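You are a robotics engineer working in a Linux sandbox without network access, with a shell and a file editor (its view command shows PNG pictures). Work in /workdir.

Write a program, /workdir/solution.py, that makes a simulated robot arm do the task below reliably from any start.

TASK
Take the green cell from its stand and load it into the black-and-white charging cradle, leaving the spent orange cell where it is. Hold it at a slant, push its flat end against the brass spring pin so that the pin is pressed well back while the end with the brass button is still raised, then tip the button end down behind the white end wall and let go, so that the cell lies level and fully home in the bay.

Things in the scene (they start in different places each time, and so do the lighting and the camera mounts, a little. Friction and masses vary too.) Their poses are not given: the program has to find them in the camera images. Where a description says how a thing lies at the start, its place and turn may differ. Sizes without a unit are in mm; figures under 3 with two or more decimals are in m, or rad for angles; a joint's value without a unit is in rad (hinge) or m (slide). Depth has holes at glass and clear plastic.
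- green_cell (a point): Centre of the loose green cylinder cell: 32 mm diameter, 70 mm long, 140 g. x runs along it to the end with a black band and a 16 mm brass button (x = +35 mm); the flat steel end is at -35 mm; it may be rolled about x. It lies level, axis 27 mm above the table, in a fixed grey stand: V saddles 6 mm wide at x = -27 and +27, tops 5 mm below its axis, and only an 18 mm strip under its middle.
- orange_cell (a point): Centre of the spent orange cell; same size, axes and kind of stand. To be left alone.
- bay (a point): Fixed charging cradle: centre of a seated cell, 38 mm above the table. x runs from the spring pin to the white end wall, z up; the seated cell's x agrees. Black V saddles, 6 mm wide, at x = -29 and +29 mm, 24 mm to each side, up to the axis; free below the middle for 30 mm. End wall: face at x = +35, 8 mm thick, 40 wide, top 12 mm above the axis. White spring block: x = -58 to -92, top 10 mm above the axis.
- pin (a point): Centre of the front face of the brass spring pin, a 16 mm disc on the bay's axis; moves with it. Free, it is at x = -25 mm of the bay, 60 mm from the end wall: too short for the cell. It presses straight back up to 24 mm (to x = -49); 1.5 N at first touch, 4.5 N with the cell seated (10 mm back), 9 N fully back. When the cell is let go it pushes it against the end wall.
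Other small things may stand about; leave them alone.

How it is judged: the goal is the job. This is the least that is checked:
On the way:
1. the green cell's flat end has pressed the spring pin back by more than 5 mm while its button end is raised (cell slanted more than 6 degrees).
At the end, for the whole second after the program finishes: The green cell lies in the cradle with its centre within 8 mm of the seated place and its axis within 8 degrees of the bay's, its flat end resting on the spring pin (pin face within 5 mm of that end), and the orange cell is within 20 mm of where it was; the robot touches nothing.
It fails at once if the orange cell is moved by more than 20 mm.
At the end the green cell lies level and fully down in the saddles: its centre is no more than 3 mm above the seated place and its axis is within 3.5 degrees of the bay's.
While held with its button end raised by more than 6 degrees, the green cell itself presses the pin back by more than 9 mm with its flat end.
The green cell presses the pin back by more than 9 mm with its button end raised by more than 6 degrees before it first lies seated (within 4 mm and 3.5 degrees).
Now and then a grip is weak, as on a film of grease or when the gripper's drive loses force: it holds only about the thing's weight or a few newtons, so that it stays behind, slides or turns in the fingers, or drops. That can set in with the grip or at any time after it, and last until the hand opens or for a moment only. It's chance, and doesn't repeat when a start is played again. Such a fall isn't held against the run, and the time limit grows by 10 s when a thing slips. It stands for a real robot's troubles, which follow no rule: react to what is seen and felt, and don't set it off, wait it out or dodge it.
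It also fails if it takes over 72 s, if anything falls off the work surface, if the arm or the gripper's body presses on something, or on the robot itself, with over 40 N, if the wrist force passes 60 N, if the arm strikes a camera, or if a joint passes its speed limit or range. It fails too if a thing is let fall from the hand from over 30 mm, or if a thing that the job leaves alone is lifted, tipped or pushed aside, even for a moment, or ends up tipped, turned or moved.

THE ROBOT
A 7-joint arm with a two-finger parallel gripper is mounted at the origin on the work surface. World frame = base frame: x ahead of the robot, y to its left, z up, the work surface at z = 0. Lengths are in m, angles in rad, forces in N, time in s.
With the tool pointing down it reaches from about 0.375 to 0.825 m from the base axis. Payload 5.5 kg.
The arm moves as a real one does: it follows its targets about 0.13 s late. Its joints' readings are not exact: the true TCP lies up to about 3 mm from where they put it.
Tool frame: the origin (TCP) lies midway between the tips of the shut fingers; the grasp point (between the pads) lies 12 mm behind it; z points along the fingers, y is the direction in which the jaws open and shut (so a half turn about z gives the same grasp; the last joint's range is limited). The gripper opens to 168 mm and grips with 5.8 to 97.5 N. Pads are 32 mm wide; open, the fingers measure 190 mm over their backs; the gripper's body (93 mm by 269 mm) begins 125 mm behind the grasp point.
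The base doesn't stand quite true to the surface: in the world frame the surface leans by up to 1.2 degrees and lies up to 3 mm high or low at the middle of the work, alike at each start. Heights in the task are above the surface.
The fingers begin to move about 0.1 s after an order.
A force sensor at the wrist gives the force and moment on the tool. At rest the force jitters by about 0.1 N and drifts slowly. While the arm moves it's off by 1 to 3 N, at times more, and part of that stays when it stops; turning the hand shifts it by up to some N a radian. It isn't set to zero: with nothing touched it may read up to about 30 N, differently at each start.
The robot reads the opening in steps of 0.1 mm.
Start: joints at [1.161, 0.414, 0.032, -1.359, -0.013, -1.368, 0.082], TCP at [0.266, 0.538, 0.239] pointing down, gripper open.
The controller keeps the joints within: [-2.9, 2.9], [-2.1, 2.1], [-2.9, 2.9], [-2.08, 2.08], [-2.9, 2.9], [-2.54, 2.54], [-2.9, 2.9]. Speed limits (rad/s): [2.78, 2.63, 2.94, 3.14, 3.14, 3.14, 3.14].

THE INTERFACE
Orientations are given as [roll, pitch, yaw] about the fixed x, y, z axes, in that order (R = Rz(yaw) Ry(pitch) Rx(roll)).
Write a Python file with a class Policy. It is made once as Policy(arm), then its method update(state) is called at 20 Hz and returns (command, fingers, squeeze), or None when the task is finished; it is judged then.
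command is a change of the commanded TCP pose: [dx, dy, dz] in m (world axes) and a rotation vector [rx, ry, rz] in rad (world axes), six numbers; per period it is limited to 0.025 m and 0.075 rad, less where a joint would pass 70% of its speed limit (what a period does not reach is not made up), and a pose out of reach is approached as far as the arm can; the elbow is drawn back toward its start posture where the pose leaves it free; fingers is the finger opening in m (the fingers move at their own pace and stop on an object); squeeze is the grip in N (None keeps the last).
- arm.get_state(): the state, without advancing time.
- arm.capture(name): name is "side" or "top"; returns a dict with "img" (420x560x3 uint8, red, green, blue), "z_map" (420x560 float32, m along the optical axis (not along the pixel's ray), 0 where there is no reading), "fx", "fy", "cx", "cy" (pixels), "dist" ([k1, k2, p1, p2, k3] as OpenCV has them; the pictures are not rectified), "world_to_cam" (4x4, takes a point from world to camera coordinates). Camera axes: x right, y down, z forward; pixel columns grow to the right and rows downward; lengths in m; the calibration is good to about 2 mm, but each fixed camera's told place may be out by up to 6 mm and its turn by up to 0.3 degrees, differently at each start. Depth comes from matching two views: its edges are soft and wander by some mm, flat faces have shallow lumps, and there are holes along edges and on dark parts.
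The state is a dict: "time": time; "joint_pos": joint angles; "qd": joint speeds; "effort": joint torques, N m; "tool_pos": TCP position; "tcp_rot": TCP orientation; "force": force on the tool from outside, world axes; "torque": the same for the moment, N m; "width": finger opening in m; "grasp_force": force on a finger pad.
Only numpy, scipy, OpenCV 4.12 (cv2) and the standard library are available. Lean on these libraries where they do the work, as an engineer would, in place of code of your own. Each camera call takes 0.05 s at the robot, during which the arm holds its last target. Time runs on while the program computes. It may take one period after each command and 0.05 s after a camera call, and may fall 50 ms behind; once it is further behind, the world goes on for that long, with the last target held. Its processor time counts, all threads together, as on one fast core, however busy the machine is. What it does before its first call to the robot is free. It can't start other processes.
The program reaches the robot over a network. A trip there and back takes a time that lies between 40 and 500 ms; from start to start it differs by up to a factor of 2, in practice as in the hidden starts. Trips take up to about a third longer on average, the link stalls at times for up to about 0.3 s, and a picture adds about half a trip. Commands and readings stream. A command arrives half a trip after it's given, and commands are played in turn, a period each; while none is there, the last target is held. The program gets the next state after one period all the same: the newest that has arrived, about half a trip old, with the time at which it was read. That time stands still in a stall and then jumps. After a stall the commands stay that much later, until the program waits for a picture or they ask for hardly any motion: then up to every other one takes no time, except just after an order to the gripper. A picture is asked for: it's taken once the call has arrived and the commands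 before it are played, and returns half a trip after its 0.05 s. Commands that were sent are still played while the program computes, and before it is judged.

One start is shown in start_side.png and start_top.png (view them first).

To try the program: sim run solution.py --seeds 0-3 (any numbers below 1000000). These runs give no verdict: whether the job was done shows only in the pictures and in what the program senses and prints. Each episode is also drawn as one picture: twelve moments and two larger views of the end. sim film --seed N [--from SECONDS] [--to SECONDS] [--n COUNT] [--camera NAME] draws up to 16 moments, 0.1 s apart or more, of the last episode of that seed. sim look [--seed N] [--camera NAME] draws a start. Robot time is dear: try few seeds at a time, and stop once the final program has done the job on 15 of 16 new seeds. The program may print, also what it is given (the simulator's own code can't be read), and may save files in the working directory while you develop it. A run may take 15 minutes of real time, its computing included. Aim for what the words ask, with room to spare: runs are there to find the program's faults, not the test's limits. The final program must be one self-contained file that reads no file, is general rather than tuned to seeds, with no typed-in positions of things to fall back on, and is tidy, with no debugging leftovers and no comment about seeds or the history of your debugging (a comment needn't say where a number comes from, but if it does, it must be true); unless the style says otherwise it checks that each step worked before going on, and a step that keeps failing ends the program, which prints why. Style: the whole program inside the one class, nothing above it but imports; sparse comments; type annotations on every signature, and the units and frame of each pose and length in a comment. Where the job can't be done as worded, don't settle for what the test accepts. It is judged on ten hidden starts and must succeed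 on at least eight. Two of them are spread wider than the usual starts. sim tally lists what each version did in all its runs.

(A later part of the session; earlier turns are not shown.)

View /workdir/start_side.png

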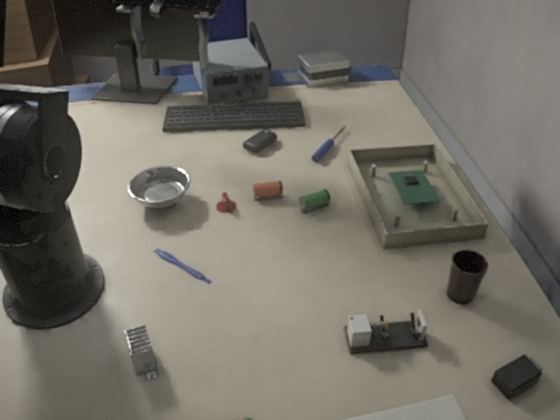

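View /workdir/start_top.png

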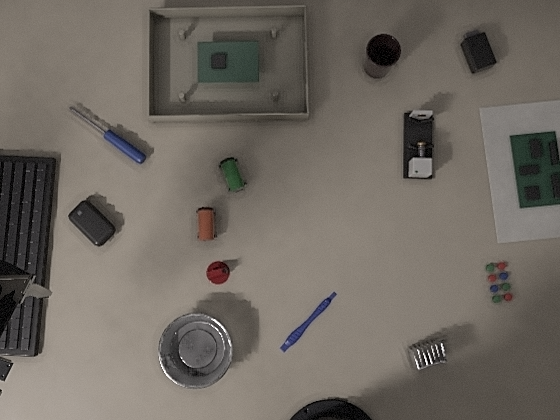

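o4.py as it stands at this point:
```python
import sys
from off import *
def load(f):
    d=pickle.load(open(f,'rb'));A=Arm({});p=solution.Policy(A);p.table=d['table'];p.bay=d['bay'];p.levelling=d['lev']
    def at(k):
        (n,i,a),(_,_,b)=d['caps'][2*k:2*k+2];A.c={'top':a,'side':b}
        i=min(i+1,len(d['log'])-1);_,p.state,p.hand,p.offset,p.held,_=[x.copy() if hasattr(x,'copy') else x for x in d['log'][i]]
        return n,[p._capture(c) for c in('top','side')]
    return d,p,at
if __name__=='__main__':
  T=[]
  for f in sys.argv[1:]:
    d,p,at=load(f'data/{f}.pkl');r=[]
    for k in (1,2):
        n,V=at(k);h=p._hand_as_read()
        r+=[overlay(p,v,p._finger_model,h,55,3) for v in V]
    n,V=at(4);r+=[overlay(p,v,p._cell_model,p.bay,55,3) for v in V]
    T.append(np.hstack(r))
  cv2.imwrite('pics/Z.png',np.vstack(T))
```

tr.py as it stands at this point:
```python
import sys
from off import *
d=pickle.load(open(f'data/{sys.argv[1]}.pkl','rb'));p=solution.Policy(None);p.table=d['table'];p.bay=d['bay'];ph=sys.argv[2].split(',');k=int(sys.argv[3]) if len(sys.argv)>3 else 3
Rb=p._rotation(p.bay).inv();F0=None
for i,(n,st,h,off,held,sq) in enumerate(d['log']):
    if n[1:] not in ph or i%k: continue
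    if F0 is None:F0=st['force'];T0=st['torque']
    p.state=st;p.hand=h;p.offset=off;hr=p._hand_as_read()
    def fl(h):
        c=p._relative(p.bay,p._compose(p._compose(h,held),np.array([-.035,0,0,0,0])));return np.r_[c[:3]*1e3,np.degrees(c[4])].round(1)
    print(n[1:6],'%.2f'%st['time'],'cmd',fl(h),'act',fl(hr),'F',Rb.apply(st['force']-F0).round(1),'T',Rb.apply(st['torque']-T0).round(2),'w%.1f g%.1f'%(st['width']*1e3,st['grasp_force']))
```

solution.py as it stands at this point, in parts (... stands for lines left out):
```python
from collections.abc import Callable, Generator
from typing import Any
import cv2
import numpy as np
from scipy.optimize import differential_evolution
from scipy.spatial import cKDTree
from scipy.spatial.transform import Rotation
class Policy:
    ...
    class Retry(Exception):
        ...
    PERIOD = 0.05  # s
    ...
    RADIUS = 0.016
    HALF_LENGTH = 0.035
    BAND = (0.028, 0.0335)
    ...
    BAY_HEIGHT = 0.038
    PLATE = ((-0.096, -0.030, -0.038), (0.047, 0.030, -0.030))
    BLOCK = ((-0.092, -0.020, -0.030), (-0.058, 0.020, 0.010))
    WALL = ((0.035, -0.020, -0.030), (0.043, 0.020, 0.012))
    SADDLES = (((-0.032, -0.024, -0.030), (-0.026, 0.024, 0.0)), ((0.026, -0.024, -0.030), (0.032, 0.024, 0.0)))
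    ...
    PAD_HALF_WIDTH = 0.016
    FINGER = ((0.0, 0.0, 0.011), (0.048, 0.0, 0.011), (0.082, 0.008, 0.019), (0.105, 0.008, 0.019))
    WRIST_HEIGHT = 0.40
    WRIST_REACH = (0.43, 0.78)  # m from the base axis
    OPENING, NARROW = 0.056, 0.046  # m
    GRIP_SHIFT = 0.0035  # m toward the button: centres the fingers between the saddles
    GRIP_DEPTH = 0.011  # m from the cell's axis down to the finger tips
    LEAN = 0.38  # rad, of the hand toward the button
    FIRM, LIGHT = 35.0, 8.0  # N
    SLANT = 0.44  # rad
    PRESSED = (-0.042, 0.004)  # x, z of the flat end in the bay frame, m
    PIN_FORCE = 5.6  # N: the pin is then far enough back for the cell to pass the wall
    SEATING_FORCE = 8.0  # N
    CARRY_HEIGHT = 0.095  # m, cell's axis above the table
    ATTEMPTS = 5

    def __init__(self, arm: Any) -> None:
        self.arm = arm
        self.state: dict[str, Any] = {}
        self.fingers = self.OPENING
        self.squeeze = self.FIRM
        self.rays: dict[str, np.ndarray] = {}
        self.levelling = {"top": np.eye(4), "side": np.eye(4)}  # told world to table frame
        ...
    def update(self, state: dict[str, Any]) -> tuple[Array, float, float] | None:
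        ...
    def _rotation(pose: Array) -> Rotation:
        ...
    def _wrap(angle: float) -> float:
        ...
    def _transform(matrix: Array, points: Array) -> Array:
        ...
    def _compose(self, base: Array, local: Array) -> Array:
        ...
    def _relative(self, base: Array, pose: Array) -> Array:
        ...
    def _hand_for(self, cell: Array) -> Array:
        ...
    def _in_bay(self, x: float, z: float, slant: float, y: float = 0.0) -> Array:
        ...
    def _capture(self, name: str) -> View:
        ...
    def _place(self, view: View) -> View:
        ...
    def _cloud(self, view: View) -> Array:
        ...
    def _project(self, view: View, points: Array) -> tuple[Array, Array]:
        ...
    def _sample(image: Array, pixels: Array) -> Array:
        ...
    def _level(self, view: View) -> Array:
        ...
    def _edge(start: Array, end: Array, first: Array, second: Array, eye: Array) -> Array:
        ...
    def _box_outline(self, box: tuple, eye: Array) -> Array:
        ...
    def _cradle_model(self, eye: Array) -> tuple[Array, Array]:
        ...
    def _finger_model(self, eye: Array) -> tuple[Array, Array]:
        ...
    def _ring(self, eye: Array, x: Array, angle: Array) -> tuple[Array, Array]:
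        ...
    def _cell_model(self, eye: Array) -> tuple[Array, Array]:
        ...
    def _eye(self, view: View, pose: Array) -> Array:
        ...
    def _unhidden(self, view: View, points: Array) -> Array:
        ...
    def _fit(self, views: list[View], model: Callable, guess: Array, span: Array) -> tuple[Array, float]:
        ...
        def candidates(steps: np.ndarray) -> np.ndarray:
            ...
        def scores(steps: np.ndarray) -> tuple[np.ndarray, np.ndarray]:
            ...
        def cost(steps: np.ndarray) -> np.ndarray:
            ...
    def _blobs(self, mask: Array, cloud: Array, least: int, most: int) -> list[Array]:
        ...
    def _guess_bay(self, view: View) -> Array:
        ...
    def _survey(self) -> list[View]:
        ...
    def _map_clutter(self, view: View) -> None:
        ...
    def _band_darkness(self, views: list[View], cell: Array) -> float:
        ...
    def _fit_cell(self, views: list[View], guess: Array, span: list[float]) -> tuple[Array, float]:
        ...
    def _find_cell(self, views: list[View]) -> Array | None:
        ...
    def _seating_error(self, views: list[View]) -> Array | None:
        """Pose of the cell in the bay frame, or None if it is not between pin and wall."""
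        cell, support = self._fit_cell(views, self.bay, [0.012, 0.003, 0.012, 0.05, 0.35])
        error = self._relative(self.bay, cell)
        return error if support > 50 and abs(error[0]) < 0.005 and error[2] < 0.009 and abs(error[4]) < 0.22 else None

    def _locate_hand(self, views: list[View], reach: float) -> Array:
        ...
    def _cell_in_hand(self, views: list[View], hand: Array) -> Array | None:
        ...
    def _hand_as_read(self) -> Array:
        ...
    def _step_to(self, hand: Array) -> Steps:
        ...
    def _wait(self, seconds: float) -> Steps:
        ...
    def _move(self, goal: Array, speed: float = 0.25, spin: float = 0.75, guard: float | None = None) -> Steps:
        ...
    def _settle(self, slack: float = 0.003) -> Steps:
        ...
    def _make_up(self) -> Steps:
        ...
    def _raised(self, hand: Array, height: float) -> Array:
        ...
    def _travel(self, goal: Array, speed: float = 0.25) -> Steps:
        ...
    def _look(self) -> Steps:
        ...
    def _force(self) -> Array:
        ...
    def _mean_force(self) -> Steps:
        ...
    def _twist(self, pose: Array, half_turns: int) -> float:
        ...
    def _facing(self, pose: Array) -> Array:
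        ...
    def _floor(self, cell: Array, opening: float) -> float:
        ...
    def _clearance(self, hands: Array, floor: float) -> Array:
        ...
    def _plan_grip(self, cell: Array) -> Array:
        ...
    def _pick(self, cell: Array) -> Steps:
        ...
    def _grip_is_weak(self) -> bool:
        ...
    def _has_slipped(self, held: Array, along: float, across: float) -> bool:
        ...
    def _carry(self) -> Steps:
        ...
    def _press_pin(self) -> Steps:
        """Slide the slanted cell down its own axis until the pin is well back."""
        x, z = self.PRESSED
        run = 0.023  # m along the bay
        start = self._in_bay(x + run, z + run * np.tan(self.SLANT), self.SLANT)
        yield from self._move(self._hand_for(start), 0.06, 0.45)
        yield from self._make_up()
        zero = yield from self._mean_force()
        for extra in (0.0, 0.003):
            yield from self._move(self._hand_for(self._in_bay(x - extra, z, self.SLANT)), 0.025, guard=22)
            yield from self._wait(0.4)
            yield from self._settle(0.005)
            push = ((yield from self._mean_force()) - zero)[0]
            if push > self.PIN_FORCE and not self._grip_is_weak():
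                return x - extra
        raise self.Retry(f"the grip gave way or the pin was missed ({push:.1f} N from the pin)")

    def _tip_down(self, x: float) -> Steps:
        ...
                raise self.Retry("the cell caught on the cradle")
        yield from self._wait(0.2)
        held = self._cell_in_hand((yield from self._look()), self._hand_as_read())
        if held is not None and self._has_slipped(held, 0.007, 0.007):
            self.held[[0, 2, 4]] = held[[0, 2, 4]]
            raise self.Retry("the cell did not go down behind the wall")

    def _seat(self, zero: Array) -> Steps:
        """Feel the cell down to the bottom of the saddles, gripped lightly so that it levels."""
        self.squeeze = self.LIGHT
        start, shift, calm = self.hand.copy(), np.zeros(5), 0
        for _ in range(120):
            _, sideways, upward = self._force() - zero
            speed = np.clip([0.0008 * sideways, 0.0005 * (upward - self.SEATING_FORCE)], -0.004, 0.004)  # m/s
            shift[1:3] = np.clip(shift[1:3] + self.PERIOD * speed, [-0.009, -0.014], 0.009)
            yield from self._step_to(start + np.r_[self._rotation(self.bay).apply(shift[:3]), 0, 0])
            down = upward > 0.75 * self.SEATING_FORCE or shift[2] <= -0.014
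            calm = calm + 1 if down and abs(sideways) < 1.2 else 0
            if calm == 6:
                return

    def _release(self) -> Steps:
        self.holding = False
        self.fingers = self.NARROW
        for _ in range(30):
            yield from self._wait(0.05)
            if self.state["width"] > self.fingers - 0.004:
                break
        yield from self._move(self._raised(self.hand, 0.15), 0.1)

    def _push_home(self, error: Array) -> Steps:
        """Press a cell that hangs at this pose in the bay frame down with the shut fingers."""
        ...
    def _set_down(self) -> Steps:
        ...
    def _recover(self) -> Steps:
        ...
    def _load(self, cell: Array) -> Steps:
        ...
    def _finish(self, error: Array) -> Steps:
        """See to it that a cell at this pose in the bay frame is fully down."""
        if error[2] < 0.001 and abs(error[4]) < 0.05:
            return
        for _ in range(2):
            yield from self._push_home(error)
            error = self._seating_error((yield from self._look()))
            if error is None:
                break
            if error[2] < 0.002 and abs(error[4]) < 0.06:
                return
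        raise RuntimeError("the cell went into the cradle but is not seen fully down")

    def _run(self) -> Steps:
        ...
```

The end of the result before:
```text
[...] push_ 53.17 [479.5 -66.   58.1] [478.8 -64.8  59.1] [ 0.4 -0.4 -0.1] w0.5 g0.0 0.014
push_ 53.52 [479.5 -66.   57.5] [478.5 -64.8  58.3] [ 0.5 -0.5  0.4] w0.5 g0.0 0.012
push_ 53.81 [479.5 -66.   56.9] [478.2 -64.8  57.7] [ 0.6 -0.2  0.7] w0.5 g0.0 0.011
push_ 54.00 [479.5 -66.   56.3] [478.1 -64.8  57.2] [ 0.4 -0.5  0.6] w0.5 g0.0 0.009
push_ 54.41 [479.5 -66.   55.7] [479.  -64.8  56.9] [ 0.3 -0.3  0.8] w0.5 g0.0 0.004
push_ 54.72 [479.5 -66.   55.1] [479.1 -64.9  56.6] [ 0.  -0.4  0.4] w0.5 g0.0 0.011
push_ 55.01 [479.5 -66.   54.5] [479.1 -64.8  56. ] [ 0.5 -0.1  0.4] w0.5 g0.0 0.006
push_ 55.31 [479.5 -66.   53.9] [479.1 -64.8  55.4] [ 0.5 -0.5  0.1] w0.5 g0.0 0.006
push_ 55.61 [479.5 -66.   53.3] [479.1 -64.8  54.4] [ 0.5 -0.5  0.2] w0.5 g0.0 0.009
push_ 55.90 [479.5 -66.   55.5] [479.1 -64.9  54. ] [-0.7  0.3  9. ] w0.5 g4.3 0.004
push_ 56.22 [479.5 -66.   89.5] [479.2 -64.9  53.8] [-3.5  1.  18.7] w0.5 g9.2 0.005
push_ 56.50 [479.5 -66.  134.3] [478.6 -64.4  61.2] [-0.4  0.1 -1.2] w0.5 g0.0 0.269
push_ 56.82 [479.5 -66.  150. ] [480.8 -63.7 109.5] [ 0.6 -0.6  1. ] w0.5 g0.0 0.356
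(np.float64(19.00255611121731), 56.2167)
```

```bash
cd /workdir; python3 - <<'E'
s=open('solution.py').read()
def rep(a,b):
    global s
    assert a in s,a
    s=s.replace(a,b)
def sub(start,end,new):
    global s
    a=s.index(start);b=s.index(end,a) if end else len(s)
    s=s[:a]+new+s[b:]
sub("    def _seat(","    def _release",'''    def _seat(self, zero: Array) -> Steps:
        """Feel the cell down to the bottom of the saddles, gripped lightly so that it levels.

        The hand yields sideways but never upward: with the link's delay it would bounce.
        """
        self.squeeze = self.LIGHT
        start, shift, calm = self.hand.copy(), np.zeros(3), 0  # shift: m, bay frame
        deepest = -0.013
        for _ in range(120):
            _, sideways, upward = self._force() - zero
            speed = np.clip([0.0007 * sideways, 0.0005 * (upward - self.SEATING_FORCE)], -0.0035, [0.0035, 0])  # m/s
            shift[1:] = np.clip(shift[1:] + self.PERIOD * speed, [-0.009, deepest], 0.009)
            yield from self._step_to(start + np.r_[self._rotation(self.bay).apply(shift), 0, 0])
            down = upward > 0.75 * self.SEATING_FORCE or shift[2] <= deepest
            calm = calm + 1 if down and abs(sideways) < max(1.2, 0.17 * upward) else 0
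            if calm == 7:
                return
        print("The saddles were not felt clearly; the picture will decide.")

''')
rep('''        for extra in (0.0, 0.003):
''','''        for extra, needed in zip((0.0, 0.003), self.PIN_FORCES):
''')
rep("push > self.PIN_FORCE and","push > needed and")
rep("    PIN_FORCE = 5.6  # N: the pin is then far enough back for the cell to pass the wall\n","    PIN_FORCES = (5.7, 5.0)  # N, wanted and least: the pin is back past its seated place\n")
rep("[0.012, 0.003, 0.012, 0.05, 0.35]","[0.012, 0.002, 0.012, 0, 0.35]")
rep('''        for _ in range(2):
            yield from self._push_home(error)''','''        for _ in range(2):
            if self.state["time"] > self.LAST_PUSH:
                break
            yield from self._push_home(error)''')
rep("    ATTEMPTS = 5\n","    ATTEMPTS = 5\n    LAST_PUSH = 62.0  # s: later, a push would overrun the time limit\n")
open('solution.py','w').write(s)
E
cat > o8.py <<'E'
from o4 import *
for f in glob.glob('data/r_*.pkl'):
    d,p,at=load(f);n,V=at(len(d['caps'])//2-1);e=p._seating_error(V);print(f,None if e is None else (e*1e3).round(1))
E
python3 o8.py
cat >> devtail.py <<'E'
_pp=Policy._press_pin
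def _pp2(s):
    s._mf=[]; r=yield from _pp(s); print('  pin',r,[(f-s._mf[0]).round(1) for f in s._mf[1:]]); return r
Policy._press_pin=_pp2
def _mf(s):
    r=yield from _Base._mean_force(s); s._mf=getattr(s,'_mf',[])+[r]; return r
Policy._mean_force=_mf
_st=Policy._seat
def _st2(s,z):
    yield from _st(s,z); print('  seated at',(s._relative(s.bay,s._compose(s._hand_as_read(),s.held))*1e3).round(1),(s._force()-z).round(1))
Policy._seat=_st2
E
cat solution.py devtail.py > dev.py; sim run dev.py --seeds 10-17 | grep -v drawn
```

```text
data/r_61_18.pkl [ 0.1  0.1 -1.7  0.  -5.9]
data/r_52_16.pkl [ 0.4 -0.2 -0.3  0.  19.2]
data/r_64_22.pkl [-0.5 -0.2 -1.4  0.  15.9]
data/r_48_7.pkl [ -0.3   0.7  -1.9   0.  -49.6]
data/r_55_10.pkl [ 0.   0.8 -1.7  0.  11.7]
data/r_56_25.pkl [ -1.2  -0.3  -1.3   0.  -35.5]
seed 10: ran (25.0 s, 0.41 s of it while the program computed)
  peaks (forces smoothed over 0.04 s; joint_speed as a share of its limit): {'wrist_N': 13.55, 'joint_speed': 0.31}
  printed:
      cell (array([ 0.478,  0.234,  0.025,  0.344, -0.017]), array([-153.6,  308.9,  -12.9,  576.8,  -16.6]))
      offset [0.8 2.9 6.2]
      offset [2.2 1.5 5.2]
      held [ -3.6  -0.   13.1   0.  380. ] plan [ -3.3   0.    9.7   0.  380. ]
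      pin -0.042 [array([ 6.7, -0.1,  4.3])]
      held [ -3.7  -0.   13.    0.  380. ] plan [ -3.6   0.   13.1   0.  380. ]
      seated at [-2.7 -0.4  0.3 -1.3  1.6] [ 6.7 -0.  12.2]
      pick@0.0 carry@8.0 press_pin@12.2 tip_down@16.0 seat@18.7 release@20.9
      seat error [-0.6  0.3 -1.3  0.  13.6]
    Done: the cell lies seated in the cradle.
    file r_56_10 t=23.5
seed 11: ran (24.1 s, 0.36 s of it while the program computed)
  peaks (forces smoothed over 0.04 s; joint_speed as a share of its limit): {'wrist_N': 16.67, 'joint_speed': 0.31}
  printed:
      cell (array([0.445, 0.022, 0.026, 5.884, 0.013]), array([-34.6, 247.9, -11.8, -66.8,  13.5]))
      offset [-1.   0.2  1.1]
      offset [ 0.1 -2.8  2.7]
      held [ -3.1   0.    9.7   0.  380. ] plan [ -3.3   0.    9.7   0.  380. ]
      pin -0.042 [array([ 6. , -0.1,  3.9])]
      held None plan [ -3.1   0.    9.7   0.  380. ]
      seated at [-3.6 -0.4  0.7 -0.3 -1.4] [ 5.5 -1.1 17.1]
      pick@0.0 carry@8.4 press_pin@11.8 tip_down@15.5 seat@18.1 release@19.9
      seat error [-2.4 -0.   0.1  0.  -1.9]
    Done: the cell lies seated in the cradle.
    file r_40_22 t=22.6
seed 12: ran (53.87 s, 0.94 s of it while the program computed)
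  peaks (forces smoothed over 0.04 s; joint_speed as a share of its limit): {'wrist_N': 18.52, 'joint_speed': 0.31}
  printed:
      cell (array([ 0.6  ,  0.173,  0.025, -0.393, -0.015]), array([  43.3,  363.9,  -12.7, -165.9,  -15.1]))
      offset [-2.9  4.   1. ]
      offset [ 0.3  3.8 -0.7]
      held [ -7.1   0.   13.5   0.  380. ] plan [ -3.3   0.    9.7   0.  380. ]
      pin -0.042 [array([6.4, 0. , 3.9])]
      held [ -8.5   0.   19.5   0.  766.8] plan [ -7.1   0.   13.5   0.  380. ]
    Attempt 1: the cell did not go down behind the wall.
      pick@0.0 carry@8.7 press_pin@12.9 tip_down@16.6 set_down@19.5 release@23.2
      seat error None
      cell (array([ 0.482, -0.062,  0.015, -0.236, -0.01 ]), array([-18.6, 108.7, -23.2,  -8.7, -10.4]))
      offset [-0.8  3.9  0.6]
      offset [0.5 3.4 0.2]
      held [ -2.3  -0.    4.8   0.  380. ] plan [ -3.3   0.    3.7   0.  380. ]
      pin -0.042 [array([7.1, 0.1, 4.1])]
      held [ -4.2  -0.    3.1   0.  380. ] plan [ -2.3   0.    4.8   0.  380. ]
      seated at [-2.5  0.2  0.4 -0.   0.3] [ 7.4  1.  17. ]
      pick@29.0 carry@37.1 press_pin@40.5 tip_down@44.2 seat@47.1 release@49.4
      seat error [-1.6 -0.3 -0.4  0.  13.9]
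    Done: the cell lies seated in the cradle.
    file r_48_17 t=52.3
seed 13: ran (25.48 s, 0.42 s of it while the program computed)
  peaks (forces smoothed over 0.04 s; joint_speed as a share of its limit): {'wrist_N': 15.63, 'joint_speed': 0.28}
  printed:
      cell (array([0.433, 0.349, 0.027, 5.766, 0.021]), array([ -91.5,  333.5,  -11.4, -350.4,   21.5]))
      offset [1.4 5.  2.8]
      offset [3.  0.8 4.8]
      held [ -5.5  -0.   11.9   0.  380. ] plan [ -3.3   0.    9.7   0.  380. ]
      pin -0.042 [array([ 6.3, -0.5,  4.2])]
      held [ -5.2  -0.   11.    0.  380. ] plan [ -5.5   0.   11.9   0.  380. ]
      seated at [-2.1 -1.1  1.7 -0.   1.3] [ 7.1  1.2 13.4]
      pick@0.0 carry@8.6 press_pin@12.6 tip_down@16.4 seat@19.2 release@21.3
      seat error [ -1.2   1.7  -0.6   0.  -24. ]
    Done: the cell lies seated in the cradle.
    file r_47_0 t=24.0
seed 14: ran (29.28 s, 0.34 s of it while the program computed)
  peaks (forces smoothed over 0.04 s; joint_speed as a share of its limit): {'wrist_N': 17.04, 'joint_speed': 0.28}
  printed:
      cell (array([0.51 , 0.092, 0.026, 0.231, 0.011]), array([ 11.3, 262.9, -12. , -20.8,  11.4]))
      offset [-0.3  1.7  1. ]
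      offset [ 0.4  3.  -0. ]
      held [ -2.4   0.   13.1   0.  380. ] plan [ -3.3   0.    9.7   0.  380. ]
      pin -0.042 [array([6.4, 0.8, 4.2])]
      held [ -4.5   0.   13.3   0.  380. ] plan [ -2.4   0.   13.1   0.  380. ]
      seated at [-4.2  2.  -1.7 -7.2  3.5] [ 9.8  0.6 13.2]
      pick@0.0 carry@8.7 press_pin@12.6 tip_down@16.8 seat@19.8 release@24.8
      seat error [  0.3   1.   -1.6   0.  -12.3]
    Done: the cell lies seated in the cradle.
    file r_56_17 t=27.7
seed 15: ran (39.19 s, 0.97 s of it while the program computed)
  peaks (forces smoothed over 0.04 s; joint_speed as a share of its limit): {'wrist_N': 15.74, 'joint_speed': 0.31}
  printed:
      cell (array([ 0.427,  0.021,  0.026, -0.122,  0.034]), array([-70.7, 153.9, -11.8, 204.9,  34.4]))
      offset [2.  4.4 0. ]
    Attempt 1: no firm grip on the cell (31.8 mm, 7 N).
      pick@0.0 release@9.2
      seat error None
      cell (array([ 0.426,  0.021,  0.026, -0.127, -0.034]), array([-70.9, 153.3, -11.5, 199.5, -34.3]))
      offset [2.1 3.3 1. ]
      offset [2.6 3.3 0.1]
      held [ -2.5  -0.   13.5   0.  380. ] plan [ -3.3   0.    9.7   0.  380. ]
      pin -0.042 [array([ 6.3, -0.8,  4.1])]
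      held [ -3.2   0.   11.3   0.  380. ] plan [ -2.5   0.   13.5   0.  380. ]
      seated at [-3.4  1.3  0.4  0.5 -2. ] [ 7.4  0.2 16. ]
      pick@15.0 carry@22.6 press_pin@25.7 tip_down@29.3 seat@32.1 release@34.6
      seat error [-1.  -0.4 -0.2  0.  27. ]
    Done: the cell lies seated in the cradle.
    file r_44_15 t=37.7
seed 16: ran (27.03 s, 0.53 s of it while the program computed)
  peaks (forces smoothed over 0.04 s; joint_speed as a share of its limit): {'wrist_N': 15.02, 'joint_speed': 0.34}
  printed:
      cell (array([0.566, 0.366, 0.026, 0.319, 0.032]), array([-142.1,  487.3,  -11.6,  426. ,   31.6]))
      offset [-2.2 -3.7  3.8]
      offset [ 1.1 -2.9  0.9]
      held [ -7.8  -0.   14.9   0.  280. ] plan [ -3.4   0.   10.    0.  280. ]
      pin -0.045000000000000005 [array([5.7, 0.3, 3.2]), array([6.5, 0.2, 1.8])]
      held [ -7.2   0.   14.9   0.  280. ] plan [ -7.8   0.   14.9   0.  280. ]
      seated at [-4.3  1.  -0.3  2.3  6.8] [ 3.2  0.8 14.7]
      pick@0.0 carry@7.3 press_pin@12.2 tip_down@16.9 seat@19.6 release@23.1
      seat error [ -1.3   0.9  -1.    0.  -17.6]
    Done: the cell lies seated in the cradle.
    file r_66_13 t=25.6
seed 17: ran (32.1 s, 0.54 s of it while the program computed)
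  peaks (forces smoothed over 0.04 s; joint_speed as a share of its limit): {'wrist_N': 16.15, 'joint_speed': 0.49}
  printed:
      cell (array([ 0.469,  0.036,  0.026,  0.095, -0.027]), array([-106.2,  177.2,  -11.5,  187.3,  -27.4]))
      offset [-1.8  5.2 -0.3]
      offset [-0.8  4.1  0. ]
      held [ -3.   -0.   10.7   0.  380. ] plan [ -3.3   0.    9.7   0.  380. ]
      pin -0.042 [array([6.5, 0.4, 3.9])]
      held [ -4.2  -0.   10.3   0.  380. ] plan [ -3.    0.   10.7   0.  380. ]
      seated at [-3.6  0.9 -0.8 -0.5 -2.2] [ 5.6  1.8 15.1]
      pick@0.0 carry@8.0 press_pin@11.9 tip_down@15.5 seat@18.1 release@20.7
      seat error [ -1.4   0.2  -1.5   0.  -54.8]
      seat error [ -0.1   0.2  -1.7   0.  -31.1]
    Done: the cell lies seated in the cradle.
    file r_56_15 t=30.7
8 run
```

```bash
cd /workdir; cat > o9.py <<'E'
from o4 import *
T=[]
for f in sys.argv[1:]:
    d,p,at=load(f'data/{f}.pkl');r=[]
    n,V=at(1);r.append(overlay(p,V[1],p._finger_model,p._hand_as_read(),40,5))
    for k in (2,3):
        n,V=at(k);h=p._hand_as_read();held=d['log'][d['caps'][2*k][1]-1][4];g=p._compose(h,held)
        a=p._fit_cell(V,g,[.014,0,.012,0,0]);b=p._fit_cell(V,g,[.014,0,.012,0,.5]);print(f,n,p._relative(g,a[0])*1e3,a[1],p._relative(g,b[0])*1e3,b[1])
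        r+=[overlay(p,V[1],p._cell_model,x[0],40,5) for x in (a,b)]
    T.append(np.hstack(r))
cv2.imwrite('pics/Z.png',np.vstack(T))
E
python3 o9.py r_48_17 r_40_22 r_66_13 r_44_15; python3 tr.py r_48_17 tip_down 4 | head -14
```

View /workdir/pics/Z.png

```text
r_48_17 _carry [-2.1109  0.      4.9855  0.      0.    ] 68.75052642822266 [-2.024   0.      5.1426  0.     10.2146] 68.74126434326172
r_48_17 _tip_down [ 0.0168  0.     -0.3977  0.      0.    ] 40.27338409423828 [  0.9184   0.       6.0615   0.     386.7882] 47.716976165771484
r_40_22 _carry [ 0.1043  0.     -0.0713  0.      0.    ] 34.27678680419922 [  1.0578  -0.       3.4875   0.     226.3345] 32.119537353515625
r_40_22 _tip_down [ 1.4901 -0.     -0.02    0.      0.    ] 21.914960861206055 [  3.3263   0.       5.6393   0.     267.5068] 21.16244888305664
r_66_13 _carry [-2.9579 -0.      5.8899  0.      0.    ] 41.76127243041992 [ -2.2824   0.       7.9593   0.     117.7627] 42.67478561401367
r_66_13 _tip_down [ 0.6234  0.     -0.1293  0.      0.    ] 42.51866912841797 [ 0.5636  0.      0.2841  0.     30.7237] 43.04547119140625
r_44_15 _release [6.2613 0.     8.374  0.     0.    ] 9.302452087402344 [   4.0609   -0.       11.2654    0.     -145.0966] 9.36571979522705
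r_44_15 _pick [-2.5715  0.      7.2375  0.      0.    ] 0.16783544421195984 [  1.6116   0.       8.2586   0.     -68.4505] 0.22477589547634125
tip_d 16.61 cmd [-42.   -0.    4.   25.2] act [-41.1   0.3   4.9  25.4] F [0. 0. 0.] T [0. 0. 0.] w31.5 g35.0
tip_d 16.82 cmd [-42.  -0.   4.  24.] act [-41.3   0.3   5.   25.4] F [ 0.1 -0.2 -0.7] T [-0.02 -0.03 -0.01] w31.5 g35.0
tip_d 17.00 cmd [-42.   -0.    4.   21.5] act [-41.5   0.3   5.1  25.4] F [ 0.1 -0.2 -1.7] T [-0.02 -0.05 -0.  ] w31.5 g35.0
tip_d 17.22 cmd [-41.9   0.    4.   17.9] act [-40.9   0.4   6.   24.9] F [-0.7 -0.1 -2.6] T [-0.03 -0.01  0.01] w31.5 g35.0
tip_d 17.41 cmd [-41.6  -0.    4.   13.7] act [-40.9   0.8   6.3  22.8] F [-1.4 -1.1 -0.5] T [-0.29 -0.03  0.07] w31.5 g35.0
tip_d 17.62 cmd [-41.    0.    4.    9.3] act [-40.6   1.2   6.1  19.3] F [-0.6 -0.2 -0.6] T [-0.02 -0.05  0.07] w31.5 g35.0
tip_d 17.82 cmd [-40.1  -0.    4.    5.4] act [-40.2   1.3   5.9  15. ] F [-0.7 -1.2 -1.2] T [ 0.05 -0.14  0.11] w31.5 g35.0
tip_d 18.00 cmd [-39.    0.    4.    2.3] act [-39.7   1.4   5.6  11.2] F [-0.3 -0.4 -0.1] T [ 0.09 -0.22  0.15] w31.5 g35.0
tip_d 18.21 cmd [-38.2   0.    4.    0.4] act [-38.9   1.5   5.1   6.9] F [-1.3  0.1 -1.4] T [ 0.1  -0.34  0.23] w31.5 g35.0
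tip_d 18.42 cmd [-38.   0.   4.   0.] act [-38.    1.7   4.6   3.4] F [-1.3 -0.1 -2.2] T [ 0.12 -0.39  0.23] w31.5 g35.0
tip_d 18.62 cmd [-38.   0.   4.   0.] act [-37.3   1.7   4.3   1.2] F [-1.4 -0.2 -2.5] T [ 0.22 -0.41  0.2 ] w31.5 g35.0
tip_d 44.27 cmd [-42.    0.    4.   24.8] act [-40.5  -0.2   4.9  25.4] F [ 0.4 -0.1  0.1] T [-0.01 -0.19  0.01] w31.5 g35.0
tip_d 44.44 cmd [-42.   -0.    4.   22.9] act [-40.6  -0.2   5.   25.4] F [ 0.4 -0.2 -0.4] T [-0.03 -0.21 -0.  ] w31.5 g35.0
tip_d 44.67 cmd [-42.   -0.    4.   19.8] act [-40.4  -0.2   5.1  25.4] F [ 0.3  0.3 -2.3] T [ 0.04 -0.26 -0.01] w31.5 g35.0
```

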